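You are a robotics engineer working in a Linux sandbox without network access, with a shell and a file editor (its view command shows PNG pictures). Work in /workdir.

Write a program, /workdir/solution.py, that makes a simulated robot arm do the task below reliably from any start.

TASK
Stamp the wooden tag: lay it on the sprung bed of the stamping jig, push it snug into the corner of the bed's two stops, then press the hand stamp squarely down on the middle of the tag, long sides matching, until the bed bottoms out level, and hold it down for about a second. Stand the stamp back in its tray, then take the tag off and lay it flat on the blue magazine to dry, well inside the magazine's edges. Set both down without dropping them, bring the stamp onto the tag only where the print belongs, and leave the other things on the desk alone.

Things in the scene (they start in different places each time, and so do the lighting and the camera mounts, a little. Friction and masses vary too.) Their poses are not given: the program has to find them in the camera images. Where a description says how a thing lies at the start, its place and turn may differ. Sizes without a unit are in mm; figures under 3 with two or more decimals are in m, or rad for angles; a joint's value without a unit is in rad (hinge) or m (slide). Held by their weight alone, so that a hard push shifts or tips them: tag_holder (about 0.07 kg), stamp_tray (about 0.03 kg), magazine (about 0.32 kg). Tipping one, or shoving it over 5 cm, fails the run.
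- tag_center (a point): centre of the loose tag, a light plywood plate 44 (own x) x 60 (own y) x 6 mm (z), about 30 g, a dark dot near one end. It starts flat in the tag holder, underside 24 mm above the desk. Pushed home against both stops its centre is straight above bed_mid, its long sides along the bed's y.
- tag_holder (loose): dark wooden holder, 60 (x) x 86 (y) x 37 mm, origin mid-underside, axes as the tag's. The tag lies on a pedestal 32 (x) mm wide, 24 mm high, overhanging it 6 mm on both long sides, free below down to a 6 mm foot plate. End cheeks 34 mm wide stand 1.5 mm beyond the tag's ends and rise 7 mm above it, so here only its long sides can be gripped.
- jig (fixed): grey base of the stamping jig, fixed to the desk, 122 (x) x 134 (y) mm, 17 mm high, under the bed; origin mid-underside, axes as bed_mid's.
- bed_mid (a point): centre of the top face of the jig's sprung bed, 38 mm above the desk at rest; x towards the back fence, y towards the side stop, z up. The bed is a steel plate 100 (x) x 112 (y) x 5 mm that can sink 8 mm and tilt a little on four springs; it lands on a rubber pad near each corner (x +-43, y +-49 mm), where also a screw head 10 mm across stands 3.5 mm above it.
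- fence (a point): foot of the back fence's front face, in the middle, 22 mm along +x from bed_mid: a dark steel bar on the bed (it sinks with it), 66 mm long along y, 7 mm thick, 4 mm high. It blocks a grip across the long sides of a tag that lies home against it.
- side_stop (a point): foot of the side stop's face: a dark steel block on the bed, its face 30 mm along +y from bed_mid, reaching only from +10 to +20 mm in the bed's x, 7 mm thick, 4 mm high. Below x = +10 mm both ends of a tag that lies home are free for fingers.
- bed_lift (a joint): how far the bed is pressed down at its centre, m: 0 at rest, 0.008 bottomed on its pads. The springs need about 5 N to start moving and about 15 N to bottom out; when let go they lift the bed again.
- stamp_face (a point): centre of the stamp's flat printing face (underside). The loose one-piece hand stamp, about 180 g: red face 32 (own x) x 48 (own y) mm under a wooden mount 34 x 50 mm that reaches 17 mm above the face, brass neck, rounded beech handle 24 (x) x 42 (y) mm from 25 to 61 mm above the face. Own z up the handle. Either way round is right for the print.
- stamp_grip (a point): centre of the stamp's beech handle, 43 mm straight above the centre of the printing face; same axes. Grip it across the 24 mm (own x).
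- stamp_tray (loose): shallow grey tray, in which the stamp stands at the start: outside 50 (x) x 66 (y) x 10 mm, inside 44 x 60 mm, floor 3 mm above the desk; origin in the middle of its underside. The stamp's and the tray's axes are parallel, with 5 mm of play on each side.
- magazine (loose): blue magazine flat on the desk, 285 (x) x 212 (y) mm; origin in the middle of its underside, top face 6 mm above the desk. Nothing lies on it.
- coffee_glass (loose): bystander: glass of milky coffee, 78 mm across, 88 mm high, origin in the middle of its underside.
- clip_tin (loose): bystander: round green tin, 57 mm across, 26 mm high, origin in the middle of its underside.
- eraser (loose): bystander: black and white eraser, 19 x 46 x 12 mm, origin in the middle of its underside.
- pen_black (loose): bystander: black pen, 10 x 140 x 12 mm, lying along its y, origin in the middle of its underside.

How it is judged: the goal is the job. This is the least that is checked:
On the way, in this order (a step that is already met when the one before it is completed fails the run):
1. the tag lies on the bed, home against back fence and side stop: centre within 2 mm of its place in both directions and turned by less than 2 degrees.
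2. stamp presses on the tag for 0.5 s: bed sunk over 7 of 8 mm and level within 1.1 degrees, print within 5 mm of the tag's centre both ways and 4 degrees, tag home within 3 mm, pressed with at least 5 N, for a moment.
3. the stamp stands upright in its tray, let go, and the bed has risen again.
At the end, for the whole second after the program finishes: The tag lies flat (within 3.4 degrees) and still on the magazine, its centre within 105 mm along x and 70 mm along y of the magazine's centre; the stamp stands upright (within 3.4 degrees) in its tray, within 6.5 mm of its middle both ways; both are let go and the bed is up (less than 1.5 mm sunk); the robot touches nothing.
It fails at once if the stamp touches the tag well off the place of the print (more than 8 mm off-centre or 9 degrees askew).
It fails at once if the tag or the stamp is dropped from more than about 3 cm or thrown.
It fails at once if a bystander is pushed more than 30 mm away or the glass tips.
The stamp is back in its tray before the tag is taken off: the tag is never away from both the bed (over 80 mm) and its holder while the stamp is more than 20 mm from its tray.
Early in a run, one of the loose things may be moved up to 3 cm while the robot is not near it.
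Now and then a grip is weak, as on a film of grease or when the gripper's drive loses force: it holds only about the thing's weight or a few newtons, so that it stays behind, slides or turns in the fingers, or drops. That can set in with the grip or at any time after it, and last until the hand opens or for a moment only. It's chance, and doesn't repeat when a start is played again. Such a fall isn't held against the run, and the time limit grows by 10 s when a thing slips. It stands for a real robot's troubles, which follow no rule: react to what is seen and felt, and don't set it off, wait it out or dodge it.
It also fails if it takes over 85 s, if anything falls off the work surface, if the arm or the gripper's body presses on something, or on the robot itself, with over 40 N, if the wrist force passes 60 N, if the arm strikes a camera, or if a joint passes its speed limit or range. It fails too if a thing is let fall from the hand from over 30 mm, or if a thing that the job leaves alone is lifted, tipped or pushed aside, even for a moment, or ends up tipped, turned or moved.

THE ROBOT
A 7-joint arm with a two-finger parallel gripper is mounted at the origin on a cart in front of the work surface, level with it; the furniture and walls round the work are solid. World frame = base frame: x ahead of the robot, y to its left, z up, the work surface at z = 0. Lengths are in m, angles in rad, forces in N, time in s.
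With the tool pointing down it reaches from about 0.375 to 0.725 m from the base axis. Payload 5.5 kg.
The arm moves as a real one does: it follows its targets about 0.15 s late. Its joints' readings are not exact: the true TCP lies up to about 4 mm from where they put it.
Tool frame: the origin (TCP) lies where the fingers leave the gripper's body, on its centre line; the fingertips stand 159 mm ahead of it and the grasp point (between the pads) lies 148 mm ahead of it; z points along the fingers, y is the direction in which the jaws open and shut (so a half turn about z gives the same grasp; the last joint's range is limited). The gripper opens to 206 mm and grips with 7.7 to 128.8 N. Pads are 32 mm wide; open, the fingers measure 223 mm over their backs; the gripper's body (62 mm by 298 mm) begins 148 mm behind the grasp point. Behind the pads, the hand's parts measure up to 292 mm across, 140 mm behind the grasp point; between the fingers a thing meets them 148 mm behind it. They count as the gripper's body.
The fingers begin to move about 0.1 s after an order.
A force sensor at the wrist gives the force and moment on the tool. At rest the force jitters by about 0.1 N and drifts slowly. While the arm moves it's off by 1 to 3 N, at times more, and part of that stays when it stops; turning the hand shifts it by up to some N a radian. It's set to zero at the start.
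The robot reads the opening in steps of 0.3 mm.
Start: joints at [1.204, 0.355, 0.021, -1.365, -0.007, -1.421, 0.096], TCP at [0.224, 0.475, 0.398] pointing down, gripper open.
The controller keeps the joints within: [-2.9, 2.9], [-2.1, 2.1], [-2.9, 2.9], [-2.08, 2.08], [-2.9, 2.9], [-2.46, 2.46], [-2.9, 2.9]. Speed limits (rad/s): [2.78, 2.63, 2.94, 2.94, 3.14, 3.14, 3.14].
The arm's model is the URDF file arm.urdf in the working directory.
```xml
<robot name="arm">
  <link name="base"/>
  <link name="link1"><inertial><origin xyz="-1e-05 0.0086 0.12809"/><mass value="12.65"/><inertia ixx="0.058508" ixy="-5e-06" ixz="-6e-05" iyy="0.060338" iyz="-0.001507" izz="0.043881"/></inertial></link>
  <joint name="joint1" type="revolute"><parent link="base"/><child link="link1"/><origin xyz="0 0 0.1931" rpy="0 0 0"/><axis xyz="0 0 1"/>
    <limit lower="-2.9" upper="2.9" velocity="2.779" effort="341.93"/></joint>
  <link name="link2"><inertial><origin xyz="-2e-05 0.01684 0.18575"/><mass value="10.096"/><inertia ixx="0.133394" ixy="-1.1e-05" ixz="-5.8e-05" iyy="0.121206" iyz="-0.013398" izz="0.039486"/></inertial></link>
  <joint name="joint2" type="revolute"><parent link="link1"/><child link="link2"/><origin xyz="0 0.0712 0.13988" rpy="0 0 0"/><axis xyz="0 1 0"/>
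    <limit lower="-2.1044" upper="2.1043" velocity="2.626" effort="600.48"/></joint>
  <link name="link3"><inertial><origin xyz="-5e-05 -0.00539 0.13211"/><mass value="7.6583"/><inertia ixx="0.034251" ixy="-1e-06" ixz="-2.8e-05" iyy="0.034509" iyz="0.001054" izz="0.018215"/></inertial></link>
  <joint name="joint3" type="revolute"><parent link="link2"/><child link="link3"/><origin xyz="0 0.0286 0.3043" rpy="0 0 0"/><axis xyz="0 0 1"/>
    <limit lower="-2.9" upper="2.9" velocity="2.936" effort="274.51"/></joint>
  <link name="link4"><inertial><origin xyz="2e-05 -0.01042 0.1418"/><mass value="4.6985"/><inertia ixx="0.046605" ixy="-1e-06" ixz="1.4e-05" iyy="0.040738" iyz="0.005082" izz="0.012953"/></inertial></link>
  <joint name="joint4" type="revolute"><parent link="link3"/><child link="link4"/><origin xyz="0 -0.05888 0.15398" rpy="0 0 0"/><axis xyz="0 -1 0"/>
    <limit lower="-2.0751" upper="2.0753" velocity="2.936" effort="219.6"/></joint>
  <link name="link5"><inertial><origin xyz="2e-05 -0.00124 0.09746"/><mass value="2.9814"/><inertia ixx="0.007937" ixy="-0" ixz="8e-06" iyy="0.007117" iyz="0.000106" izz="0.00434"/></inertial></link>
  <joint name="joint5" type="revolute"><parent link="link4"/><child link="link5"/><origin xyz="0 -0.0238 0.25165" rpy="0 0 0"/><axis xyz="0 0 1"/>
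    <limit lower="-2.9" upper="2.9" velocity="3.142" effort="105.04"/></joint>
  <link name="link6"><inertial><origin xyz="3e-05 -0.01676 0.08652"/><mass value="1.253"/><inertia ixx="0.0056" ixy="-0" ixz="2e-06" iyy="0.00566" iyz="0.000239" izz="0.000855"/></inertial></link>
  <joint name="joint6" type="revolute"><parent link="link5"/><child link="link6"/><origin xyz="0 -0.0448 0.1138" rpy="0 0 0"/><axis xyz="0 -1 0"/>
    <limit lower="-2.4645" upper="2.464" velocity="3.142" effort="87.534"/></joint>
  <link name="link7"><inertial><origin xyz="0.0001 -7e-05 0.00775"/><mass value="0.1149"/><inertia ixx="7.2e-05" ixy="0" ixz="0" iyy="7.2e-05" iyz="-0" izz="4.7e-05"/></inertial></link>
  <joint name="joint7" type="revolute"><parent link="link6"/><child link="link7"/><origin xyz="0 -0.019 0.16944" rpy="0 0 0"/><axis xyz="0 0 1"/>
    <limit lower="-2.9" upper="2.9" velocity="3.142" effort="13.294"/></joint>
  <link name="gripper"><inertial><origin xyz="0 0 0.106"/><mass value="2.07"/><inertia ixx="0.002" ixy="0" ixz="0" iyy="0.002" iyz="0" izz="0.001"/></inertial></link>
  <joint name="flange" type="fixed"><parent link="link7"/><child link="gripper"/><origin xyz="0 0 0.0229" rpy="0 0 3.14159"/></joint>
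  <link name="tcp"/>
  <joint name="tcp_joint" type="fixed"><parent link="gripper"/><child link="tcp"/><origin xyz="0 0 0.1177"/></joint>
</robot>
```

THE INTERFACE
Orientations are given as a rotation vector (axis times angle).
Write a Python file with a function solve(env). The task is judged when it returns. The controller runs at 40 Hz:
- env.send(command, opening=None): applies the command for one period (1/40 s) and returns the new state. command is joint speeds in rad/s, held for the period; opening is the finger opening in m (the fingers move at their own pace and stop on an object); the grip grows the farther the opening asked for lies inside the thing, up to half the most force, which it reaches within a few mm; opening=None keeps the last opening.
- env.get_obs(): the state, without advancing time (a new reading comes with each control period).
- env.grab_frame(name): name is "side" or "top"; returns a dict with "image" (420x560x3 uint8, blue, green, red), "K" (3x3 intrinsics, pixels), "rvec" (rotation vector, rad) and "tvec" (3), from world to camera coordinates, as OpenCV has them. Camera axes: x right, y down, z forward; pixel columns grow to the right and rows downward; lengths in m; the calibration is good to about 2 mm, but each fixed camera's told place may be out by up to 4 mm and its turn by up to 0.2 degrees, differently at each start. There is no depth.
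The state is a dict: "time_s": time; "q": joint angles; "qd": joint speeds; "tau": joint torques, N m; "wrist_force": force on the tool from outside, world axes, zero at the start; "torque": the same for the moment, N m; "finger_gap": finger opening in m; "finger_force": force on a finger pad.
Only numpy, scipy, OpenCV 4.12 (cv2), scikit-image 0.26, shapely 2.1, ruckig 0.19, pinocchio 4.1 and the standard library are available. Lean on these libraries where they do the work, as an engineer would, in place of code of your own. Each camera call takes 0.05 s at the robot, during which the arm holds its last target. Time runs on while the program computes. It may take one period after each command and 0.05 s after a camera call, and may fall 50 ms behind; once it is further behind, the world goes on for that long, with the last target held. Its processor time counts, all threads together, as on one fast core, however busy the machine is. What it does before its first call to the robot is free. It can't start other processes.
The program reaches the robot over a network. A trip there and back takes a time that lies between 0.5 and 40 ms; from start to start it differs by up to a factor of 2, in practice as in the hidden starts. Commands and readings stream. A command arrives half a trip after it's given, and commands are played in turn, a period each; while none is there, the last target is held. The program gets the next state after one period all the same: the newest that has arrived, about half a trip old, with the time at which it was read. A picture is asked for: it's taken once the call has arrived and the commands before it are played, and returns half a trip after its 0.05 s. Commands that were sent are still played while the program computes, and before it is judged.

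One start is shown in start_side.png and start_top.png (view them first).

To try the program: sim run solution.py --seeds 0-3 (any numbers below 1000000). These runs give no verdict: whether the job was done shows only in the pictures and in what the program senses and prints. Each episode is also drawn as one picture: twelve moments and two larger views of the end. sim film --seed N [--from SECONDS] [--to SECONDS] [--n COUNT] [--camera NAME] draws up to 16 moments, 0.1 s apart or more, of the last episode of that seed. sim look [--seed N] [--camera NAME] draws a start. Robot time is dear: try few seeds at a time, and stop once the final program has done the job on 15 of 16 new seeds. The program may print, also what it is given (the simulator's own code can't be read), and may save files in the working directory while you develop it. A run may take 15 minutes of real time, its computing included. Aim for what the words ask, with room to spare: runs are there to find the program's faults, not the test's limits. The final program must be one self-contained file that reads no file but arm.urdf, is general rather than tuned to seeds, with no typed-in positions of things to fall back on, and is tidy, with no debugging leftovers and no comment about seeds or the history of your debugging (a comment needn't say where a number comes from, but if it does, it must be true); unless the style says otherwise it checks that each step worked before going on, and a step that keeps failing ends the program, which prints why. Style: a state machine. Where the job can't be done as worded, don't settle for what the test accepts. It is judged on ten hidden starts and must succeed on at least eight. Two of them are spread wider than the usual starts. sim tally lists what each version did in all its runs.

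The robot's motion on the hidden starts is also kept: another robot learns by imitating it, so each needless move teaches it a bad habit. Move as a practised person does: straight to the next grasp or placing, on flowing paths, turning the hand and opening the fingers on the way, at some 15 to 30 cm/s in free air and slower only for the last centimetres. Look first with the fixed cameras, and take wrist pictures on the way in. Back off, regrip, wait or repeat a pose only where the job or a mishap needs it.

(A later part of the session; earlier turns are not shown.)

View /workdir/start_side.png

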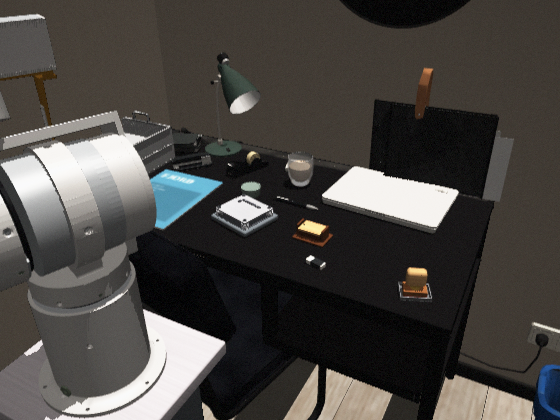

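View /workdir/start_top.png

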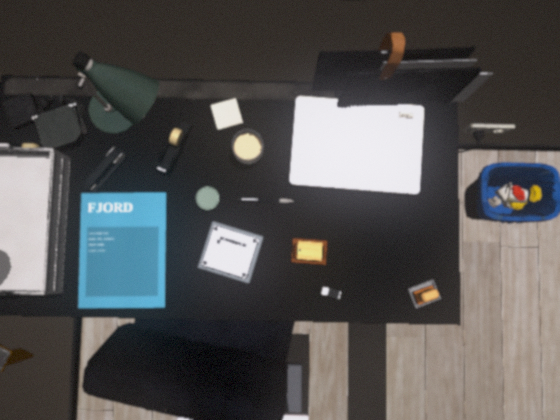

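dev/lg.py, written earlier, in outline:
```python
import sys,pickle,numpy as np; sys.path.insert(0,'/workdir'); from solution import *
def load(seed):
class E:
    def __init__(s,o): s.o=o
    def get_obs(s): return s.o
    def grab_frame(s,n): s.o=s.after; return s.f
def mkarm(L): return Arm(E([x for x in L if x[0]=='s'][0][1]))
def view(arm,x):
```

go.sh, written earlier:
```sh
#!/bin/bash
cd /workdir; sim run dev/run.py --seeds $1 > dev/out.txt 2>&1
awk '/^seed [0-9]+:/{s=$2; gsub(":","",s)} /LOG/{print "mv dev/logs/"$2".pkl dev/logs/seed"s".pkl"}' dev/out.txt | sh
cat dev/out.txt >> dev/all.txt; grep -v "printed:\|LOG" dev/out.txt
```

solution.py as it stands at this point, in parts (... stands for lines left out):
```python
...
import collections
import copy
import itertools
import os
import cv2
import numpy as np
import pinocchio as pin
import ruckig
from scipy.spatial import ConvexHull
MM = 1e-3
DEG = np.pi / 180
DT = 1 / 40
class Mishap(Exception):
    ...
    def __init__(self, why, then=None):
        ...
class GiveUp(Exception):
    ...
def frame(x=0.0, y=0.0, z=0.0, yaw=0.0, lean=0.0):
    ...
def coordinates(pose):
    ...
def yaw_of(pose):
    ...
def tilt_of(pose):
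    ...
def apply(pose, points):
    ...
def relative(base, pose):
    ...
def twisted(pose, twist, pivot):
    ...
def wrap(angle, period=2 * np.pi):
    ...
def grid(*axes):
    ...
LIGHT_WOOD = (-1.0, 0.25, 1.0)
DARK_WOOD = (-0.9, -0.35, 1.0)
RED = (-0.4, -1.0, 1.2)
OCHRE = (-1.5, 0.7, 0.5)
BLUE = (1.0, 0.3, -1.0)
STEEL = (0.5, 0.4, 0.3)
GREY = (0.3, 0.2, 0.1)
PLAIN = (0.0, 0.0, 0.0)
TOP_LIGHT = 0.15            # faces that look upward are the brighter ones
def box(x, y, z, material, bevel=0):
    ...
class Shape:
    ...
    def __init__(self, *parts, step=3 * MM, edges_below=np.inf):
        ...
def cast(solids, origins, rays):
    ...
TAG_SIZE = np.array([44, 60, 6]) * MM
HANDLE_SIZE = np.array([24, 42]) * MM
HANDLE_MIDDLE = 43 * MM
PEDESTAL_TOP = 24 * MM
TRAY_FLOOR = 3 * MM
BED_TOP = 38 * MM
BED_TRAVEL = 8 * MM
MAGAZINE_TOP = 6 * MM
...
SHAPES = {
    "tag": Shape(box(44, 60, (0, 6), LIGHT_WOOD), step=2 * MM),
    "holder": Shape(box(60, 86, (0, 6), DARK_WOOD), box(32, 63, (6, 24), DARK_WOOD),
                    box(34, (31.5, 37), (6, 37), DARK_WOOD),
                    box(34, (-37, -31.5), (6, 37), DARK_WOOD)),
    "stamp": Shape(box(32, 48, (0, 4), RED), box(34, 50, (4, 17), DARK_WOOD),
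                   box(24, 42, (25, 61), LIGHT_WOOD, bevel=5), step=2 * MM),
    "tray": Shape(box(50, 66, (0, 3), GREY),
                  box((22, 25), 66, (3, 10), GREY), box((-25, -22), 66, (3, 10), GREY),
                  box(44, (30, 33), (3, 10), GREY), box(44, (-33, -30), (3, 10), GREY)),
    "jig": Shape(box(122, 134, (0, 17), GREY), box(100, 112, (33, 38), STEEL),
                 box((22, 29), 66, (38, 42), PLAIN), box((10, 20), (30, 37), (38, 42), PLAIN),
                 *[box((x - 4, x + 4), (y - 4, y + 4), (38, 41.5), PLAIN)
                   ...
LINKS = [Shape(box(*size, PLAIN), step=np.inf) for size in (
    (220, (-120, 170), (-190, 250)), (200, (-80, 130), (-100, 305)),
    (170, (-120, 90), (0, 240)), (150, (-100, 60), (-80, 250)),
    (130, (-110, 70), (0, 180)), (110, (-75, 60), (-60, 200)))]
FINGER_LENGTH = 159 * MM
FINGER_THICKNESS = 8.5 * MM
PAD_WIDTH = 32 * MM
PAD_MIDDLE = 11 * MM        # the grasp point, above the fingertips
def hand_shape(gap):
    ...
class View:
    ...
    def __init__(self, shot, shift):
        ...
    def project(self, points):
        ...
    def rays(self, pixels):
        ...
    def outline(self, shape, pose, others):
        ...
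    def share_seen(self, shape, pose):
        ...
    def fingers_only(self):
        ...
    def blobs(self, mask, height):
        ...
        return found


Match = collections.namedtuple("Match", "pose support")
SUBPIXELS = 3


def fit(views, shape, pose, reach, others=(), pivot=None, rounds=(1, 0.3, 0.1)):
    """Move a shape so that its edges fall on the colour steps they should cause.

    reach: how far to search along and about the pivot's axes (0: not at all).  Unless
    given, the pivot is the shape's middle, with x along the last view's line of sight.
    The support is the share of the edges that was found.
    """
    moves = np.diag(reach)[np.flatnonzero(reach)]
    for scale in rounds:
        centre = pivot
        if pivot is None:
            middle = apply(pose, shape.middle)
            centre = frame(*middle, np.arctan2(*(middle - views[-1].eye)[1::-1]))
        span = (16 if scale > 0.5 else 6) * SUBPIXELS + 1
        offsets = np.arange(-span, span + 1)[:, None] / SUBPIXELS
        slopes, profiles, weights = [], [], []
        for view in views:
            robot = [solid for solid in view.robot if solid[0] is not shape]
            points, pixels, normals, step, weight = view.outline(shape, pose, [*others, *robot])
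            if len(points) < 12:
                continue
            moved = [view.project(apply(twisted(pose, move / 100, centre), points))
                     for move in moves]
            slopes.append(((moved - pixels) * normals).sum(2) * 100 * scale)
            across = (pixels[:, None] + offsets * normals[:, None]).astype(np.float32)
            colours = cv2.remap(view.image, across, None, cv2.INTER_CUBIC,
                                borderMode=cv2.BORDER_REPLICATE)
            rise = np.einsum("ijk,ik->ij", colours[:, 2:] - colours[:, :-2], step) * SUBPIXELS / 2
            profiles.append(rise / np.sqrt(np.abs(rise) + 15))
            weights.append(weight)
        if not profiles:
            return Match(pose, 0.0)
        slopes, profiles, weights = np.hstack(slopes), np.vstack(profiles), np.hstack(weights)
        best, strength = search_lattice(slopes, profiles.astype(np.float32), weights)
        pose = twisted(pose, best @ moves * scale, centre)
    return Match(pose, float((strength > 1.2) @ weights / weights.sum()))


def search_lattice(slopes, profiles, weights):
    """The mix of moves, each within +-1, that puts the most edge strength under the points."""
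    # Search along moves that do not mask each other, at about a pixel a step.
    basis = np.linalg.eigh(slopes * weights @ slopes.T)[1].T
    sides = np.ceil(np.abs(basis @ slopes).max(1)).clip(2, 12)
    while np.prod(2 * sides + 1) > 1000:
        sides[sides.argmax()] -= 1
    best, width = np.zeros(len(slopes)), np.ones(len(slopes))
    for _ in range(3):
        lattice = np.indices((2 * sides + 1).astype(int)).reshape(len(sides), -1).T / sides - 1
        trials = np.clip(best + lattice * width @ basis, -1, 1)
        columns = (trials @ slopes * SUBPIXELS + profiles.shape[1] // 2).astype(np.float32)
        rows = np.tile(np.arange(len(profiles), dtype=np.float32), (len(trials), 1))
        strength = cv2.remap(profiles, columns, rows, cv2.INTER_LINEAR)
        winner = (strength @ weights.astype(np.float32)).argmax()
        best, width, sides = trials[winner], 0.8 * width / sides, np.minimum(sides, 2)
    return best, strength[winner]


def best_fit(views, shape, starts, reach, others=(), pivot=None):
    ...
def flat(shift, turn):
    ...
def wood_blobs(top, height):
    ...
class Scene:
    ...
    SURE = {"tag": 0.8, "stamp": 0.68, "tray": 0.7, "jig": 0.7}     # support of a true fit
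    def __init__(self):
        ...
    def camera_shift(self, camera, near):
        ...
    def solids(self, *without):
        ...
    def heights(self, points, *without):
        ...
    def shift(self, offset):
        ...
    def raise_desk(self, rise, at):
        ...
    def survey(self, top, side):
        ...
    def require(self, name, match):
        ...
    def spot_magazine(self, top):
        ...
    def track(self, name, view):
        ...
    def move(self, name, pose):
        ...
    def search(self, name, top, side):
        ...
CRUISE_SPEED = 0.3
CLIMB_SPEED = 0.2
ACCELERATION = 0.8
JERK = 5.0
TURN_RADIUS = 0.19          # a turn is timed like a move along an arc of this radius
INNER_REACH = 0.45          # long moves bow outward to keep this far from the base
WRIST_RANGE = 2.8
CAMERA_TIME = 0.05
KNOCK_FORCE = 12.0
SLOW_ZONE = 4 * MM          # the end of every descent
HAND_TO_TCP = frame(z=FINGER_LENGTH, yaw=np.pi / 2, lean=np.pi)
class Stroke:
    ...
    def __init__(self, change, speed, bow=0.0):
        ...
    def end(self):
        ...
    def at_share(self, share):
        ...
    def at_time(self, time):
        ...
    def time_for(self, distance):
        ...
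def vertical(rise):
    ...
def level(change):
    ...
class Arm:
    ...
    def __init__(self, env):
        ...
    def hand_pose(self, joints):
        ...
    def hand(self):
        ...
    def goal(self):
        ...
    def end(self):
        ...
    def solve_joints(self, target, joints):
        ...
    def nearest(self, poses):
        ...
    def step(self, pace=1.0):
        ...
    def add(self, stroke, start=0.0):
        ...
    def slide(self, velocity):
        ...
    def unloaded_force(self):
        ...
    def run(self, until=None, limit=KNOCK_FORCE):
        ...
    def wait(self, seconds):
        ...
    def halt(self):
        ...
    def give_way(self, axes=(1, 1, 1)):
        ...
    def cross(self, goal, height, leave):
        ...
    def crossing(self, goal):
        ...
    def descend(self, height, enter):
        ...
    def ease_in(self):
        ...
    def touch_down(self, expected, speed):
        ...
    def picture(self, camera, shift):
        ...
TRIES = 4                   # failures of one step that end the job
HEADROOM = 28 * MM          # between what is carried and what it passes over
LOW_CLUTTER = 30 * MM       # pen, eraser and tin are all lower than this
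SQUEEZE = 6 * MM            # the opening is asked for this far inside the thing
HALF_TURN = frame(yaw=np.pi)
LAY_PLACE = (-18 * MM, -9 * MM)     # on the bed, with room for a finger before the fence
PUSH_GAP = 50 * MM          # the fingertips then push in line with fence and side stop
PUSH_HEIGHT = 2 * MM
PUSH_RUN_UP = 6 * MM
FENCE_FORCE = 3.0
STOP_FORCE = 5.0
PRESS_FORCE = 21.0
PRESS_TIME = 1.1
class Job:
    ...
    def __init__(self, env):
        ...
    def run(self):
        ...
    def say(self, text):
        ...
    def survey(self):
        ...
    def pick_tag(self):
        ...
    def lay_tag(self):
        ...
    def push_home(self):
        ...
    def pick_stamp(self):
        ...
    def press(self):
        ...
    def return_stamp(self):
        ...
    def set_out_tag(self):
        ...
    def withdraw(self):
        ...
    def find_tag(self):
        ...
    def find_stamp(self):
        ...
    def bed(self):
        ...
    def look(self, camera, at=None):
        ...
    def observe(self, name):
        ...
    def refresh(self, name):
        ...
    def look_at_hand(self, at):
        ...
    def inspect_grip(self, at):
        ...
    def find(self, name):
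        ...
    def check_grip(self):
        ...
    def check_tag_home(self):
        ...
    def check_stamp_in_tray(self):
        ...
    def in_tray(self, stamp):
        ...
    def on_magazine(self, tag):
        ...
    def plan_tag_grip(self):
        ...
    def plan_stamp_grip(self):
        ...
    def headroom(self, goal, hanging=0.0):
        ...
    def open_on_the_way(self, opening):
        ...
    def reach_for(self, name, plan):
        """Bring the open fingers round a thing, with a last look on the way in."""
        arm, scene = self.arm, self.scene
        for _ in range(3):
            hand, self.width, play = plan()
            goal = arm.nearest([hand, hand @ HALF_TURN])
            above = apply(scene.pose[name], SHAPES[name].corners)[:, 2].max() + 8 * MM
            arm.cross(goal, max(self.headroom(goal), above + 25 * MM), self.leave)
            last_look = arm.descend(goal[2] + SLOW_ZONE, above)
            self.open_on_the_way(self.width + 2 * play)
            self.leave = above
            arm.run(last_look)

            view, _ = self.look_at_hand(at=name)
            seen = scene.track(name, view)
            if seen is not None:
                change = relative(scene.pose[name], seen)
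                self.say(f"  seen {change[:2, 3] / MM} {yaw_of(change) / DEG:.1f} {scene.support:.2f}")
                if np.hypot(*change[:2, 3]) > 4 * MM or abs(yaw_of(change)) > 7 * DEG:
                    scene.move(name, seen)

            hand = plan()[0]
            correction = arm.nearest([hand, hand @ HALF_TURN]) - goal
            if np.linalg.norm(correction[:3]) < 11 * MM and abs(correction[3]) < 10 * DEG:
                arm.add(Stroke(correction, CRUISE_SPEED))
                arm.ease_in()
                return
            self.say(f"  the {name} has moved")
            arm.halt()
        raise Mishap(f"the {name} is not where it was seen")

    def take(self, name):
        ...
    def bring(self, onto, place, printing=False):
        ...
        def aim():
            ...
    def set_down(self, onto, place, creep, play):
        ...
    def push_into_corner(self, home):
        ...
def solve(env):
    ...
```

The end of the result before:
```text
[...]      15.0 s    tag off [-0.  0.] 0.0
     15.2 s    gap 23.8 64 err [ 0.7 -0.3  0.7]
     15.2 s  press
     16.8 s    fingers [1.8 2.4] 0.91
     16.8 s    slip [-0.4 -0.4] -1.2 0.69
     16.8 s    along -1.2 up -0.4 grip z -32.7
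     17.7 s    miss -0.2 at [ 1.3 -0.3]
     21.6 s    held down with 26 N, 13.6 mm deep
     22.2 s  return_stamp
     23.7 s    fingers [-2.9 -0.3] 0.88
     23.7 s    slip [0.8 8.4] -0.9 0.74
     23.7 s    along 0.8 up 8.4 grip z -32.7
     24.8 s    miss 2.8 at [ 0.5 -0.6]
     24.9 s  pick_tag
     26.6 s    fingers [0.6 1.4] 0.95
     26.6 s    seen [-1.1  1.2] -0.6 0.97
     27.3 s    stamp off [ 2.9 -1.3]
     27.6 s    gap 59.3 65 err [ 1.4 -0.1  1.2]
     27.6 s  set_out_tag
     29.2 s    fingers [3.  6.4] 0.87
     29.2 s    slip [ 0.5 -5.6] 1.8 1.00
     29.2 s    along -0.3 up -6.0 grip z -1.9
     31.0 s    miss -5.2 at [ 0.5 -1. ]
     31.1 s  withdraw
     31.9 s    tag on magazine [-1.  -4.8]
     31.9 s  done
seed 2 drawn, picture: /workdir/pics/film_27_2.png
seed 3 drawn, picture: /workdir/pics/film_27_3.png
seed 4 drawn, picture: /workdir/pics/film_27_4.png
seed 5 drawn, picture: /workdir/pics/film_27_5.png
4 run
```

```bash
cd /workdir; python - <<'E'
exec(open('dev/ed.py').read())
rep("def fit(views, shape, pose, reach, others=(), pivot=None, rounds=(1, 0.3, 0.1)):","def fit(views, shape, pose, reach, others=(), pivot=None, rounds=(1, 0.3, 0.1), any_step=False):")
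rep('''    The support is the share of the edges that was found.
''','''    any_step: take whatever colour step lies at each edge; only for a start within a pixel.
    The support is the share of the edges that was found.
''')
rep('''            across = (pixels[:, None] + offsets * normals[:, None]).astype(np.float32)
''','''            across = (pixels[:, None] + offsets * normals[:, None]).astype(np.float32)
''')
rep('''            rise = np.einsum(''','''            if any_step:
                step = colours[:, span + 2 * SUBPIXELS] - colours[:, span - 2 * SUBPIXELS]
                step /= np.linalg.norm(step, axis=1, keepdims=True) + 1
            rise = np.einsum(''')
rep('''    for _ in range(3):
        lattice =''','''    for method in (cv2.INTER_LINEAR, cv2.INTER_LINEAR, cv2.INTER_CUBIC):
        lattice =''')
rep("strength = cv2.remap(profiles, columns, rows, cv2.INTER_LINEAR)","strength = cv2.remap(profiles, columns, rows, method)")
save()
E
cat > dev/t7.py <<'E'
from lg import *
import time
R={}
for seed in sys.argv[1:]:
    L=load(seed); arm=mkarm(L); last=None; n=0; truth=None
    for x in L:
        if x[0]=='s': last=x[1]
        if x[0]=='m' and 'gap' in x[2]: hz=arm.hand_pose(last['q'])[2,3]; truth={'43':.024,'23':.003,'59':.038}.get(x[2].split()[1][:2],0)-hz
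        if x[0]=='m' and 'held down' in x[2] and float(x[2].split()[-3])>9: truth=None
        if x[0]=='f' and x[1]=='side' and x[7] and truth is not None:
            v=view(arm,x); sh,H=v.robot[0]; G=x[8].copy(); G[2,3]=truth; hl=[(SHAPES[x[7]],H@G)]
            m=fit([v.fingers_only()],sh,H,flat(.02,0),hl); out=[]
            hl=[(SHAPES[x[7]],m.pose@G)]
            m2=fit([v],sh,m.pose,flat(.006,0),hl,rounds=(1,.3),any_step=True)
            for mm in(m,m2):
                v.robot[0]=(sh,mm.pose); oth=[(SHAPES[k],T) for k,T in x[5].items() if k!=x[7]]
                a=fit([v],SHAPES[x[7]],mm.pose@G,(0,.008,.006,0,0,0),oth,mm.pose)
                b=fit([v],SHAPES[x[7]],a.pose,(0,.002,.002,0,0,0),oth,mm.pose,rounds=(1,.3),any_step=True)
                for c in(a,b): out+=list((relative(mm.pose,c.pose)[:3,3]-G[:3,3])[1:]*1e3)
            print(seed,'%5.1f'%x[3]['time_s'],x[7],np.array(out),'%.2f %.2f'%(m.support,a.support)); R.setdefault(x[7],[]).append(out)
for k,r in R.items(): print(k,np.median(r,0),np.std(r,0))
E
python dev/t7.py 0 1 2 3 4 5; python dev/lg.py 2 39.3 41 1 magazine;  python dev/lg.py 3 26.0 27 1 magazine
```

```text
0   4.8 tag [-1.6 -1.2 -1.6 -1.1 -1.6 -0.6 -1.6 -0.6] 1.00 0.94
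0   7.0 tag [-2.8 -3.  -1.6 -4.2 -2.3 -1.4 -1.2 -2.4] 0.93 0.95
0  16.4 stamp [-2.6 -0.6 -2.5 -1.5 -1.6 -0.  -1.8 -0.7] 0.87 0.82
0  27.3 tag [-1.2 -3.5 -2.6 -3.1 -0.6 -1.3 -2.  -1. ] 0.90 0.89
1   4.2 tag [ 2.1 -2.8  2.3 -2.4  2.  -2.3  1.9 -1.8] 0.92 0.94
1   5.4 tag [ 1.1 -3.7  2.7 -3.7  1.2 -1.8  2.8 -1.8] 0.93 0.95
1  14.5 stamp [-2.   0.3 -1.9 -1.  -2.2 -0.1 -2.2 -1.5] 0.86 0.87
1  19.6 stamp [-0.9  1.  -0.7 -0.2 -0.1 -0.5  0.  -1.6] 0.90 0.87
1  25.0 tag [ 0.3 -3.7  0.3 -4.  -0.6 -0.7 -0.8 -0.7] 0.92 0.87
2   8.8 tag [ 0.4 -3.   0.4 -2.7  0.1 -1.5  0.3 -1.3] 0.91 0.99
2  28.3 stamp [-0.6 -1.3  0.  -2.9 -0.8 -1.1 -0.1 -2.9] 0.92 0.80
2  33.0 stamp [ 0.2 -2.4  0.6 -3.1  0.9 -2.2  0.8 -2.9] 0.90 0.82
2  38.9 tag [10.5 -5.5 13.1 -3.5 10.2 -3.1 12.7 -1. ] 0.47 0.86
3   6.9 tag [ 0.8 -3.   1.1 -3.   0.8 -1.4  1.1 -1.3] 0.89 0.88
3  15.4 stamp [-1.5 -0.5 -1.1 -2.2 -1.  -0.3 -0.7 -2. ] 0.90 0.81
3  20.2 stamp [ 0.1  0.9 -0.1 -0.6  0.9  0.8  0.7 -0.7] 0.71 0.78
3  26.1 tag [ 4.8 -4.9  3.  -5.3  4.4 -2.3  2.7 -2.7] 0.91 0.88
4   6.3 tag [ 0.1 -3.9 -0.4 -3.1  0.7 -1.7  0.3 -1. ] 0.76 0.93
4  34.7 stamp [-2.4  0.6 -2.3 -1.2 -2.1  0.6 -2.  -1.3] 0.67 0.89
4  39.3 stamp [-0.   6.7  0.   5.5  0.3  7.4  0.4  5.9] 0.77 0.72
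4  42.3 stamp [1.8 7.1 1.3 5.6 0.3 7.3 0.2 5.6] 0.80 0.92
5   7.3 tag [ 0.7 -3.4  2.6 -1.6  0.2 -1.6  2.4  0.2] 0.92 0.98
5  16.8 stamp [-0.9 -3.  -1.5 -5.  -0.8 -1.9 -1.6 -3.9] 0.89 0.78
5  29.2 tag [-0.2 -8.4  2.4 -7.3 -0.3 -6.4  2.3 -5.1] 0.87 1.00
tag [ 0.4 -3.5  1.1 -3.1  0.2 -1.6  1.1 -1.3] [3.2 1.6 3.8 1.5 3.1 1.4 3.6 1.3]
stamp [-0.9  0.3 -0.7 -1.2 -0.8 -0.1 -0.1 -1.5] [1.2 3.1 1.2 3.2 1.1 3.2 1.1 3.1]
39.308 cmd [-8.4 -0.  11.2] act [-10.9   1.1  17.6] -89.9 F [-0.2 -2.3 -1.7] gap 59.0 64
39.333 cmd [-8.4 -0.  11. ] act [-10.4   0.4  15.9] -89.9 F [-0.3 -2.5 -1.8] gap 59.0 64
39.358 cmd [-8.4 -0.  10.8] act [-10.1  -0.1  14.6] -89.9 F [-0.3 -2.5 -1.2] gap 59.0 64
39.383 cmd [-8.4 -0.  10.6] act [-9.8 -0.5 13.7] -90.0 F [-0.5 -2.8 -1. ] gap 59.0 64
39.408 cmd [-8.4 -0.  10.5] act [-9.5 -0.7 13.1] -90.0 F [-0.7 -2.8 -1.1] gap 59.0 64
39.433 cmd [-8.4 -0.  10.3] act [-9.4 -0.7 12.6] -90.0 F [-0.7 -2.5 -0.9] gap 59.0 64
39.458 cmd [-8.4 -0.  10.1] act [-9.5 -0.5 12.4] -90.0 F [-0.3 -2.5 -0.7] gap 59.0 64
39.483 cmd [-8.4 -0.   9.9] act [-9.5 -0.3 12.4] -90.0 F [-0.5 -2.6 -0.3] gap 59.0 64
39.508 cmd [-8.4 -0.   9.8] act [-9.7  0.  12.3] -90.0 F [-0.6 -2.3 -0.2] gap 59.0 64
39.533 cmd [-8.4 -0.   9.6] act [-9.7  0.3 12.3] -90.0 F [-0.9 -2.3 -0.5] gap 59.0 64
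39.558 cmd [-8.4 -0.   9.4] act [-9.8  0.6 12.3] -90.0 F [-0.8 -2.4 -0.4] gap 59.0 64
39.583 cmd [-8.4 -0.   9.2] act [-9.8  0.8 12.2] -90.0 F [-0.5 -2.5 -0.3] gap 59.0 64
39.608 cmd [-8.4 -0.   9.1] act [-9.9  0.9 12. ] -90.0 F [-0.7 -2.5 -0.2] gap 59.0 64
39.633 cmd [-8.4 -0.   8.9] act [-10.    1.   11.8] -90.0 F [-0.6 -2.3 -0.3] gap 59.0 64
39.658 cmd [-8.4 -0.   8.7] act [-9.9  1.1 11.6] -90.0 F [-0.5 -2.3 -0.3] gap 59.0 64
39.683 cmd [-8.4 -0.   8.5] act [-10.    1.1  11.4] -90.0 F [-0.6 -2.4 -0.4] gap 59.0 64
39.708 cmd [-8.4 -0.   8.4] act [-9.9  1.1 11.1] -90.0 F [-0.6 -2.2 -0.2] gap 59.0 64
39.733 cmd [-8.4 -0.   8.2] act [-9.9  1.1 10.7] -90.0 F [-0.6 -2.5 -0.1] gap 59.0 64
39.758 cmd [-8.4 -0.   8. ] act [-9.8  0.9 10.4] -90.0 F [-0.9 -2.4 -0.4] gap 59.0 64
39.783 cmd [-8.4 -0.   7.8] act [-9.7  0.8 10. ] -90.0 F [-0.8 -2.2 -0.3] gap 59.0 64
39.808 cmd [-8.4 -0.   7.7] act [-9.6  0.7  9.7] -90.0 F [-0.8 -2.5 -0. ] gap 59.0 64
39.833 cmd [-8.4 -0.   7.5] act [-9.5  0.5  9.3] -90.0 F [-0.8 -2.4 -0.4] gap 59.0 64
39.858 cmd [-8.4 -0.   7.3] act [-9.5  0.5  9. ] -90.0 F [-1.  -3.2  8.7] gap 59.0 64
39.883 cmd [-8.4 -0.   8.5] act [-9.5  0.5  8.9] -89.9 F [-2.1 -7.3 28.1] gap 59.0 70
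39.908 cmd [-8.4 -0.   9. ] act [-9.4  0.5  8.9] -89.9 F [-2.9 -8.5 29.5] gap 59.0 72
    ##   miss 1.2 at [-1.   0.5]
39.933 cmd [-8.4 -0.   9. ] act [-9.5  0.5  8.9] -89.9 F [-3.  -8.4 29.4] gap 59.0 72
39.958 cmd [-8.4 -0.   9. ] act [-9.4  0.4  8.9] -89.9 F [-3.  -8.4 29.5] gap 59.0 72
39.983 cmd [-8.4 -0.   9. ] act [-9.4  0.2  8.8] -89.9 F [ -0.2 -30.3  42.1] gap 60.7 21
40.008 cmd [-8.4 -0.   9. ] act [-9.  -0.9  8.8] -89.9 F [ -2.1 -62.   76.8] gap 64.3 38
    ## withdraw
26.008 cmd [20.8 -4.  49.6] act [44.3 -9.3 72. ] 79.7 F [-2.5  0.5 -0.1] gap 59.3 64
26.033 cmd [17.8 -3.  45.5] act [38.3 -7.1 70. ] 81.2 F [-1.5  0.5  0.4] gap 59.3 64
    pic side 26.0333 26.0833
    ##   fingers [-3.5 -0.4] 0.90
    ##   slip [ 4.1 -1.6] -4.0 0.90
    ##   along 4.1 up -1.6 grip z -2.0
26.108 cmd [15.2 -2.1 41.4] act [23.7 -3.1 61.5] 84.7 F [-4.6  0.7 -0.9] gap 59.3 64
26.133 cmd [13.2 -1.4 37.4] act [20.5 -3.  58.4] 85.6 F [-4.3  1.6 -0.6] gap 59.3 64
26.158 cmd [11.9 -0.9 33.4] act [18.  -3.3 55.3] 86.3 F [-2.2  0.6 -0.1] gap 59.3 64
26.183 cmd [11.1 -0.5 29.5] act [16.1 -3.6 52.4] 86.9 F [-1.9 -0.1 -0.4] gap 59.3 64
26.208 cmd [11.  -0.3 25.9] act [14.4 -3.6 49.4] 87.5 F [-1.   0.1 -0.6] gap 59.3 64
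26.233 cmd [11.2 -0.1 22.7] act [12.8 -3.3 46.3] 88.0 F [-1.4 -0.8  0.5] gap 59.3 64
26.258 cmd [11.6 -0.  19.8] act [11.4 -2.7 43. ] 88.5 F [-1.2 -0.3  0.6] gap 59.3 64
26.283 cmd [12.1 -0.  17.4] act [10.1 -1.8 39.8] 88.8 F [-1.5 -0.9 -0.8] gap 59.3 64
26.308 cmd [12.5 -0.  15.5] act [ 9.1 -0.6 36.5] 89.1 F [-1.2  0.8 -0.5] gap 59.3 64
26.333 cmd [12.7 -0.  14.1] act [ 8.8 -0.2 33.5] 89.4 F [  6.1 -27.   65.3] gap 59.3 82
26.358 cmd [12.7 -0.  27.7] act [ 9.  -0.8 30.7] 89.5 F [ -4.1 -14.1  81.2] gap 59.3 98
```

```bash
cd /workdir && wc -l solution.py && sed -n 1,520p solution.py
```

```bash
cd /workdir && sed -n 520,1100p solution.py
```

```bash
cd /workdir && cat dev/go.sh dev/run.py dev/ed.py dev/lg.py dev/pics.py dev/t7.py; ls dev dev/logs; sim tally
```

```text
1299 solution.py
"""Stamp the wooden tag in the sprung jig, then lay it on the magazine to dry.

The job is a state machine (class Job).  It rests on three layers:

  Shape, View, fit   models of the things, fitted to the edges in the pictures
  Scene              where everything is, kept in the frame the joints report
  Arm                overlapping jerk-limited strokes, guarded by the wrist force

The cameras and the joints are each a few millimetres off.  The scene is brought
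into line with the hand by sighting the fingers, and then by touching the jig.
"""
import collections
import copy
import itertools
import os

import cv2
import numpy as np
import pinocchio as pin
import ruckig
from scipy.spatial import ConvexHull

MM = 1e-3
DEG = np.pi / 180
DT = 1 / 40


class Mishap(Exception):
    """A step went wrong; the job goes on in state `then` (None: the same step)."""

    def __init__(self, why, then=None):
        super().__init__(why)
        self.then = then


class GiveUp(Exception):
    """The job cannot be finished."""


# ---------------------------------------------------------------- geometry

def frame(x=0.0, y=0.0, z=0.0, yaw=0.0, lean=0.0):
    """4x4 pose: turned by yaw about the vertical, then by lean about its own x."""
    pose = np.eye(4)
    pose[:3, :3] = pin.rpy.rpyToMatrix(float(lean), 0.0, float(yaw))
    pose[:3, 3] = x, y, z
    return pose


def coordinates(pose):
    """The arguments of frame() for a pose."""
    return np.array([*pose[:3, 3], yaw_of(pose), np.arctan2(pose[2, 1], pose[2, 2])])


def yaw_of(pose):
    return np.arctan2(pose[1, 0], pose[0, 0])


def tilt_of(pose):
    return np.arccos(np.clip(pose[2, 2], -1, 1))


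def apply(pose, points):
    return np.asarray(points, float) @ pose[:3, :3].T + pose[:3, 3]


def relative(base, pose):
    return np.linalg.inv(base) @ pose


def twisted(pose, twist, pivot):
    """The pose moved by a twist (shift, rotation vector) given in the pivot frame."""
    move = np.eye(4)
    move[:3, :3] = pin.exp3(np.array(twist[3:], float))
    move[:3, 3] = twist[:3]
    return pivot @ move @ relative(pivot, pose)


def wrap(angle, period=2 * np.pi):
    return (angle + period / 2) % period - period / 2


def grid(*axes):
    return np.array(list(itertools.product(*axes)), float)


# ---------------------------------------------------------------- models

# A material is the mix of blue, green and red in which it stands out.
LIGHT_WOOD = (-1.0, 0.25, 1.0)
DARK_WOOD = (-0.9, -0.35, 1.0)
RED = (-0.4, -1.0, 1.2)
OCHRE = (-1.5, 0.7, 0.5)
BLUE = (1.0, 0.3, -1.0)
STEEL = (0.5, 0.4, 0.3)
GREY = (0.3, 0.2, 0.1)
PLAIN = (0.0, 0.0, 0.0)
TOP_LIGHT = 0.15            # faces that look upward are the brighter ones


def box(x, y, z, material, bevel=0):
    """Corners and material of a box; each size is a width or a span, in mm."""
    spans = [s if isinstance(s, tuple) else (-s / 2, s / 2) for s in (x, y, z)]
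    corners = grid(*spans)
    if bevel:
        inward = bevel * np.sign(corners.mean(0) - corners)
        corners = np.vstack([corners + inward * (1 - axis) for axis in np.eye(3)])
    return corners * MM, material


class Shape:
    """Convex parts: the planes of their faces, and points spread along their edges."""

    def __init__(self, *parts, step=3 * MM, edges_below=np.inf):
        self.corners = np.vstack([corners for corners, _ in parts])
        self.middle = (self.corners.min(0) + self.corners.max(0)) / 2
        planes, materials, edges = [], [], []
        for corners, material in parts:
            hull = ConvexHull(corners)
            faces, face_of = np.unique(hull.equations.round(7) + 0.0, axis=0, return_inverse=True)
            planes.append(faces)
            materials.append(np.tile(material, (len(faces), 1)))
            triangle, across = np.nonzero(face_of[:, None] < face_of[hull.neighbors])
            ends = hull.simplices[triangle[:, None], (across[:, None] + [1, 2]) % 3]
            edges.append(corners[ends])
        self.planes, self.materials = np.vstack(planes), np.vstack(materials)
        self.face_counts = [len(faces) for faces in planes]

        starts, ends = np.vstack(edges).transpose(1, 0, 2)
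        lengths = np.linalg.norm(ends - starts, axis=1)
        counts = (np.linalg.norm((ends - starts) / step, axis=1) + 1e-6).astype(int)
        counts[counts < 2] = 0
        edge = np.repeat(np.arange(len(counts)), counts)
        along = np.concatenate([(np.arange(n) + 0.5) / max(n, 1) for n in counts])
        points = starts[edge] + along[:, None] * (ends - starts)[edge]
        keep = points[:, 2] < edges_below
        self.points = points[keep]
        self.tangents = ((ends - starts) / lengths[:, None])[edge][keep]


def cast(solids, origins, rays):
    """Distance to the nearest of the (shape, pose) solids along each ray, and its look."""
    origins, rays = np.atleast_2d(origins), np.atleast_2d(rays)
    count = max(len(origins), len(rays))
    depth, look = np.full(count, np.inf), np.zeros((count, 3))
    for shape, pose in solids:
        # Only rays through the shape's bounding sphere need the full test.
        centre = apply(pose, shape.middle) - origins
        past = (centre * rays).sum(1) ** 2 / (rays * rays).sum(1)
        radius = np.linalg.norm(shape.corners - shape.middle, axis=1).max()
        if ((centre * centre).sum(1) - past).min() > radius ** 2:
            continue
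        planes = shape.planes @ np.linalg.inv(pose)
        rate = planes[:, :3] @ rays.T + 1e-12
        reach = -(planes[:, :3] @ origins.T + planes[:, 3:]) / rate
        entry, exit_ = np.where(rate < 0, reach, 0), np.where(rate > 0, reach, np.inf)
        first = 0
        for last in np.cumsum(shape.face_counts):
            near = entry[first:last].max(0)
            hit = np.flatnonzero((near < exit_[first:last].min(0)) & (near < depth))
            if len(hit):
                face = first + entry[first:last, hit].argmax(0)
                depth[hit] = near[hit]
                look[hit] = shape.materials[face] + TOP_LIGHT * planes[face, 2:3]
            first = last
    return depth, look


TAG_SIZE = np.array([44, 60, 6]) * MM
HANDLE_SIZE = np.array([24, 42]) * MM
HANDLE_MIDDLE = 43 * MM
PEDESTAL_TOP = 24 * MM
TRAY_FLOOR = 3 * MM
BED_TOP = 38 * MM
BED_TRAVEL = 8 * MM
MAGAZINE_TOP = 6 * MM

# Every origin is in the middle of the underside.
SHAPES = {
    "tag": Shape(box(44, 60, (0, 6), LIGHT_WOOD), step=2 * MM),
    "holder": Shape(box(60, 86, (0, 6), DARK_WOOD), box(32, 63, (6, 24), DARK_WOOD),
                    box(34, (31.5, 37), (6, 37), DARK_WOOD),
                    box(34, (-37, -31.5), (6, 37), DARK_WOOD)),
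    "stamp": Shape(box(32, 48, (0, 4), RED), box(34, 50, (4, 17), DARK_WOOD),
                   box(24, 42, (25, 61), LIGHT_WOOD, bevel=5), step=2 * MM),
    "tray": Shape(box(50, 66, (0, 3), GREY),
                  box((22, 25), 66, (3, 10), GREY), box((-25, -22), 66, (3, 10), GREY),
                  box(44, (30, 33), (3, 10), GREY), box(44, (-33, -30), (3, 10), GREY)),
    "jig": Shape(box(122, 134, (0, 17), GREY), box(100, 112, (33, 38), STEEL),
                 box((22, 29), 66, (38, 42), PLAIN), box((10, 20), (30, 37), (38, 42), PLAIN),
                 *[box((x - 4, x + 4), (y - 4, y + 4), (38, 41.5), PLAIN)
                   for x in (-43, 43) for y in (-49, 49)], step=4.5 * MM),
    "magazine": Shape(box(212, 285, (0, 6), BLUE), step=12 * MM),
    "glass": Shape(box(78, 78, (0, 88), PLAIN), step=np.inf),
}

# Boxes round the links, in the frames of joints 1 to 6: they only say what the arm hides.
LINKS = [Shape(box(*size, PLAIN), step=np.inf) for size in (
    (220, (-120, 170), (-190, 250)), (200, (-80, 130), (-100, 305)),
    (170, (-120, 90), (0, 240)), (150, (-100, 60), (-80, 250)),
    (130, (-110, 70), (0, 180)), (110, (-75, 60), (-60, 200)))]

FINGER_LENGTH = 159 * MM
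FINGER_THICKNESS = 8.5 * MM
PAD_WIDTH = 32 * MM
PAD_MIDDLE = 11 * MM        # the grasp point, above the fingertips


def hand_shape(gap):
    """The hand: origin between the fingertips, x across the jaws, z up the fingers."""
    parts = [box(298, 62, (151, 260), PLAIN)]
    for side in (-1, 1):
        face = side * gap / 2 / MM
        corners, material = box((face + 2 * side, face + 8.5 * side), 32, (0, 159), OCHRE)
        corners[[5, 7], 0] += side * 4.5 * MM       # thicker towards the root
        parts += [(corners, material), box((face, face + 2 * side), 32, (0, 84), PLAIN)]
    # The long edges are sampled sparsely, or they would drown out the tips.
    return Shape(*parts, step=np.array([1.5, 1.5, 9]) * MM, edges_below=0.1)


# ---------------------------------------------------------------- vision

class View:
    """One picture and the camera that took it, its place corrected by `shift`."""

    def __init__(self, shot, shift):
        self.sharp = shot["image"].astype(np.float32)
        self.image = cv2.GaussianBlur(self.sharp, (0, 0), 0.6)
        rotation = cv2.Rodrigues(shot["rvec"])[0]
        self.eye = shift - rotation.T @ shot["tvec"]
        self.matrix = shot["K"] @ rotation
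        self.robot = []         # the robot's (shape, pose) solids, the hand first

    def project(self, points):
        image = (points - self.eye) @ self.matrix.T
        return image[..., :2] / image[..., 2:]

    def rays(self, pixels):
        return np.c_[pixels, np.ones(len(pixels))] @ np.linalg.inv(self.matrix).T

    def outline(self, shape, pose, others):
        """Visible edge points: on the shape, in pixels, normal, colour step, weight."""
        world = apply(pose, shape.points)
        pixels = self.project(world)
        along = self.project(apply(pose, shape.points + shape.tangents * MM)) - pixels
        length = np.linalg.norm(along, axis=1) + 1e-9
        normals = along[:, ::-1] * [1, -1] / length[:, None]
        beside = np.vstack([pixels - 0.1 * normals, pixels + 0.1 * normals])
        depth, look = cast([(shape, pose), *others], self.eye, self.rays(beside))
        step = look[len(pixels):] - look[:len(pixels)]
        size = np.linalg.norm(step, axis=1)
        unhidden = depth.reshape(2, -1).max(0) > (world - self.eye) @ self.matrix[2] - 1.5 * MM
        seen = unhidden & (size > 0.12)
        weight = length / length.max() * np.minimum(size, 1)
        return (shape.points[seen], pixels[seen], normals[seen],
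                step[seen] / size[seen, None], weight[seen])

    def share_seen(self, shape, pose):
        """How much of the shape the robot leaves in sight."""
        depth, _ = cast(self.robot, self.eye, apply(pose, shape.points) - self.eye)
        return np.mean(depth > 1)

    def fingers_only(self):
        """A copy that shows nothing but how like the fingers' paint each pixel is."""
        other = copy.copy(self)
        other.image = np.zeros_like(self.image)
        u, v = self.project(self.robot[0][1][:3, 3]).astype(int)
        window = np.s_[max(v - 70, 0):max(v + 25, 0), max(u - 45, 0):max(u + 45, 0)]
        pixels = self.sharp[window]
        blue, green, red = pixels.transpose(2, 0, 1)
        likely = (red > 50) & (blue < 0.4 * red) & (np.abs(green - 0.68 * red) < 0.08 * red)
        if likely.sum() > 50:
            paint = np.median(pixels[likely], axis=0)
            shade = np.clip(pixels @ paint / (paint @ paint), 0.85, 1.3)
            distance = np.linalg.norm(pixels - shade[..., None] * paint, axis=2)
            alike = np.clip(1.5 - distance / (0.08 * np.linalg.norm(paint)), 0, 1)
            other.image[window] = 60 * cv2.GaussianBlur(alike, (0, 0), 0.7)[..., None] * OCHRE
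        return other

    def blobs(self, mask, height):
        """Rectangles round the mask's patches within reach: (pose, width, length)."""
        contours, _ = cv2.findContours(mask.astype(np.uint8), cv2.RETR_LIST,
                                       cv2.CHAIN_APPROX_NONE)
        found = []
        for contour in contours:
            if len(contour) < 20:
                continue
            rays = self.rays(contour[:, 0])
            points = self.eye + rays * (height - self.eye[2]) / rays[:, 2:]
            (x, y), (width, length), angle = cv2.minAreaRect(points[:, :2].astype(np.float32))
            yaw = angle * DEG + (np.pi / 2 if width > length else 0)
            if x > 0.3 and 0.35 < np.hypot(x, y) < 0.9:
                found.append((frame(x, y, height, wrap(yaw, np.pi)), *sorted((width, length))))
        return found


Match = collections.namedtuple("Match", "pose support")
SUBPIXELS = 3


def fit(views, shape, pose, reach, others=(), pivot=None, rounds=(1, 0.3, 0.1), any_step=False):
    """Move a shape so that its edges fall on the colour steps they should cause.

    reach: how far to search along and about the pivot's axes (0: not at all).  Unless
    given, the pivot is the shape's middle, with x along the last view's line of sight.
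    any_step: take whatever colour step lies at each edge; only for a start within a pixel.
    The support is the share of the edges that was found.
    """
    moves = np.diag(reach)[np.flatnonzero(reach)]
    for scale in rounds:
        centre = pivot
        if pivot is None:
            middle = apply(pose, shape.middle)
            centre = frame(*middle, np.arctan2(*(middle - views[-1].eye)[1::-1]))
        span = (16 if scale > 0.5 else 6) * SUBPIXELS + 1
        offsets = np.arange(-span, span + 1)[:, None] / SUBPIXELS
        slopes, profiles, weights = [], [], []
        for view in views:
            robot = [solid for solid in view.robot if solid[0] is not shape]
            points, pixels, normals, step, weight = view.outline(shape, pose, [*others, *robot])
            if len(points) < 12:
                continue
            moved = [view.project(apply(twisted(pose, move / 100, centre), points))
                     for move in moves]
            slopes.append(((moved - pixels) * normals).sum(2) * 100 * scale)
            across = (pixels[:, None] + offsets * normals[:, None]).astype(np.float32)
            colours = cv2.remap(view.image, across, None, cv2.INTER_CUBIC,
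                                borderMode=cv2.BORDER_REPLICATE)
            if any_step:
                step = colours[:, span + 2 * SUBPIXELS] - colours[:, span - 2 * SUBPIXELS]
                step /= np.linalg.norm(step, axis=1, keepdims=True) + 1
            rise = np.einsum("ijk,ik->ij", colours[:, 2:] - colours[:, :-2], step) * SUBPIXELS / 2
            profiles.append(rise / np.sqrt(np.abs(rise) + 15))
            weights.append(weight)
        if not profiles:
            return Match(pose, 0.0)
        slopes, profiles, weights = np.hstack(slopes), np.vstack(profiles), np.hstack(weights)
        best, strength = search_lattice(slopes, profiles.astype(np.float32), weights)
        pose = twisted(pose, best @ moves * scale, centre)
    return Match(pose, float((strength > 1.2) @ weights / weights.sum()))


def search_lattice(slopes, profiles, weights):
    """The mix of moves, each within +-1, that puts the most edge strength under the points."""
    # Search along moves that do not mask each other, at about a pixel a step.
    basis = np.linalg.eigh(slopes * weights @ slopes.T)[1].T
    sides = np.ceil(np.abs(basis @ slopes).max(1)).clip(2, 12)
    while np.prod(2 * sides + 1) > 1000:
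        sides[sides.argmax()] -= 1
    best, width = np.zeros(len(slopes)), np.ones(len(slopes))
    for method in (cv2.INTER_LINEAR, cv2.INTER_LINEAR, cv2.INTER_CUBIC):
        lattice = np.indices((2 * sides + 1).astype(int)).reshape(len(sides), -1).T / sides - 1
        trials = np.clip(best + lattice * width @ basis, -1, 1)
        columns = (trials @ slopes * SUBPIXELS + profiles.shape[1] // 2).astype(np.float32)
        rows = np.tile(np.arange(len(profiles), dtype=np.float32), (len(trials), 1))
        strength = cv2.remap(profiles, columns, rows, method)
        winner = (strength @ weights.astype(np.float32)).argmax()
        best, width, sides = trials[winner], 0.8 * width / sides, np.minimum(sides, 2)
    return best, strength[winner]


def best_fit(views, shape, starts, reach, others=(), pivot=None):
    """Try many starting poses roughly, and finish the most promising ones."""
    rough = sorted((fit(views, shape, start, reach, others, pivot, rounds=(1,))
                    for start in starts), key=lambda match: -match.support)
    fine = [fit(views, shape, match.pose, reach, others, pivot) for match in rough[:2]]
    return max(fine, key=lambda match: match.support, default=Match(np.eye(4), 0.0))


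def flat(shift, turn):
    """Search reach for a thing that slides on a level surface."""
    return shift, shift, 0, 0, 0, turn


def wood_blobs(top, height):
    """Patches of any wood and of light wood, cut at several levels to suit any lighting."""
    blue, green, red = cv2.split(top.image)
    blobs = []
    for warmth in (0.22, 0.36):
        wood = (red - blue > 30) & (red - blue > warmth * red)
        for mask in (wood, wood & (green > 0.69 * red) & (red > 70), wood & (green > 150)):
            for blob in top.blobs(mask, height):
                if not any(np.abs(np.r_[blob[0][:2, 3] - known[0][:2, 3],
                                        np.subtract(blob[1:], known[1:])]).max() < 4 * MM
                           for known in blobs):
                    blobs.append(blob)
    return blobs


class Scene:
    """The poses of the things that are not in the hand."""

    SURE = {"tag": 0.8, "stamp": 0.68, "tray": 0.7, "jig": 0.7}     # support of a true fit

    def __init__(self):
        self.pose = {}
        self.desk = 0.0
        self.offset = np.zeros(3)       # from the top camera's frame to the joints'
        self.side_errors = []           # (place, how far off the side camera saw it)
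        self.side_eye = None

    def camera_shift(self, camera, near):
        """The correction that makes a camera agree with the scene around a place."""
        if camera == "top" or not self.side_errors:
            return self.offset
        places, errors = np.array(self.side_errors).transpose(1, 0, 2)
        weights = 1 / (np.linalg.norm(places - near, axis=1) ** 2 + 0.06 ** 2)
        return self.offset - np.average(errors, axis=0, weights=weights)

    def solids(self, *without):
        return [(SHAPES[name], pose) for name, pose in self.pose.items() if name not in without]

    def heights(self, points, *without):
        """Height of the topmost known surface above each (x, y)."""
        origins = np.c_[np.atleast_2d(points)[:, :2], np.ones(len(np.atleast_2d(points)))]
        depth, _ = cast(self.solids(*without), origins, [0.0, 0.0, -1.0])
        return np.maximum(1 - depth, self.desk)

    def shift(self, offset):
        """Move everything, cameras included, to agree better with the hand."""
        for name, pose in self.pose.items():
            self.pose[name] = frame(*offset) @ pose
        self.offset = self.offset + offset
        self.desk += offset[2]

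    def raise_desk(self, rise, at):
        """Correct the desk's height without changing how the side camera sees the hand."""
        sight = at - self.side_eye
        self.shift(sight * rise / sight[2])

    def survey(self, top, side):
        """Find everything from scratch."""
        self.pose = {}
        blue, green, red = cv2.split(top.image)

        grey = blue * (np.abs(red - blue) < 0.25 * blue)
        for floor in (150, 75):
            jig = best_fit([top], SHAPES["jig"], [
                frame(*pose[:2, 3], 0, yaw_of(pose) + quarter * np.pi / 2)
                for pose, width, length in top.blobs(grey > floor, 25 * MM)
                if 90 * MM < width and length < 165 * MM for quarter in range(4)
            ], flat(10 * MM, 6 * DEG))
            if jig.support > 0.75:
                break
        self.require("jig", jig)

        wood = wood_blobs(top, 28 * MM)
        tags = [frame(*pose[:2, 3], PEDESTAL_TOP, yaw_of(pose)) for pose, width, length in wood
                if 36 * MM < width < 70 * MM and max(54 * MM, 1.15 * width) < length < 100 * MM]
        self.require("tag", max(
            (fit([top], SHAPES["tag"], tag, flat(8 * MM, 8 * DEG),
                 [(SHAPES["holder"], tag @ frame(z=-PEDESTAL_TOP))]) for tag in tags),
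            key=lambda match: match.support, default=Match(None, 0.0)))
        self.pose["holder"] = self.pose["tag"] @ frame(z=-PEDESTAL_TOP)

        self.require("stamp", best_fit([top], SHAPES["stamp"], [
            frame(*pose[:2, 3], TRAY_FLOOR, yaw_of(pose)) for pose, width, length in wood
            if 26 * MM < width < 55 * MM and 45 * MM < length < 80 * MM
            and np.linalg.norm((pose - self.pose["tag"])[:2, 3]) > 40 * MM
        ], flat(8 * MM, 12 * DEG)))
        self.pose["tray"] = fit([top], SHAPES["tray"], self.pose["stamp"] @ frame(z=-TRAY_FLOOR),
                                flat(5 * MM, 6 * DEG), self.solids()).pose
        self.pose["stamp"] = fit([top], SHAPES["stamp"], self.pose["tray"] @ frame(z=TRAY_FLOOR),
                                 flat(5 * MM, 3 * DEG), self.solids("stamp")).pose

        if not self.spot_magazine(top):
            raise Mishap("the magazine is not to be seen")
        coffee = (red > 110) & (red - blue > 0.07 * red) & (green > 0.8 * red)
        discs = [pose[:2, 3] for pose, width, length in top.blobs(coffee, 65 * MM)
                 if 55 * MM < width and length < min(85 * MM, 1.15 * width)]
        if discs:
            self.pose["glass"] = frame(*min(discs, key=np.linalg.norm))

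        # The cameras are both a little off: note by how much they disagree on each thing.
        errors = {name: (fit([side], SHAPES[name], self.pose[name], flat(22 * MM, 0)).pose
                         - self.pose[name])[:3, 3] for name in ("jig", "tag", "stamp")}
        common = frame(*np.median(list(errors.values()), axis=0))
        for name in errors:
            others = [(shape, common @ pose) for shape, pose in self.solids(name)]
            match = fit([side], SHAPES[name], common @ self.pose[name], flat(6 * MM, 0), others)
            seen = match.pose if match.support > 0.6 else common @ self.pose[name]
            self.side_errors.append((self.pose[name][:3, 3], (seen - self.pose[name])[:3, 3]))
        self.side_eye = side.eye

    def require(self, name, match):
        if match.support < 0.6:
            raise Mishap(f"the {name} is not to be seen")
        self.pose[name] = match.pose

    def spot_magazine(self, top):
        blue, green, red = cv2.split(top.image)
        cover = blue * ((blue - red > 0.22 * blue) & (green - red > 0.14 * blue))
        for floor in (110, 75, 50):
            for pose, width, length in top.blobs(cover > floor, self.desk + MAGAZINE_TOP):
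                if 200 * MM < width < 235 * MM and 270 * MM < length < 310 * MM:
                    self.pose["magazine"] = pose @ frame(z=-MAGAZINE_TOP)
                    return True
        return False

    def track(self, name, view):
        """Fit a thing where it was, or else up to 4 cm around; None if that fails."""
        shape, pose = SHAPES[name], self.pose[name]
        others = self.solids(name)
        match = fit([view], shape, pose, flat(3 * MM, 3 * DEG), others, rounds=(1, 0.3))
        if match.support < self.SURE[name]:
            around = np.arange(-2, 3) * 14 * MM
            starts = [pose @ frame(x, y) for x, y in grid(around, around) if np.hypot(x, y) < 0.033]
            match = best_fit([view], shape, starts, flat(8 * MM, 8 * DEG),
                             self.solids(name, "holder", "tray"))
        self.support = match.support
        return match.pose if match.support >= self.SURE[name] else None

    def move(self, name, pose):
        """Note a thing's new pose; a holder or tray that it sits in has gone with it."""
        seat = {"tag": "holder", "stamp": "tray"}.get(name)
        if seat and np.linalg.norm(relative(self.pose[seat], self.pose[name])[:2, 3]) < 8 * MM:
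            self.pose[seat] = pose @ relative(self.pose[name], self.pose[seat])
        self.pose[name] = pose

    def search(self, name, top, side):
```

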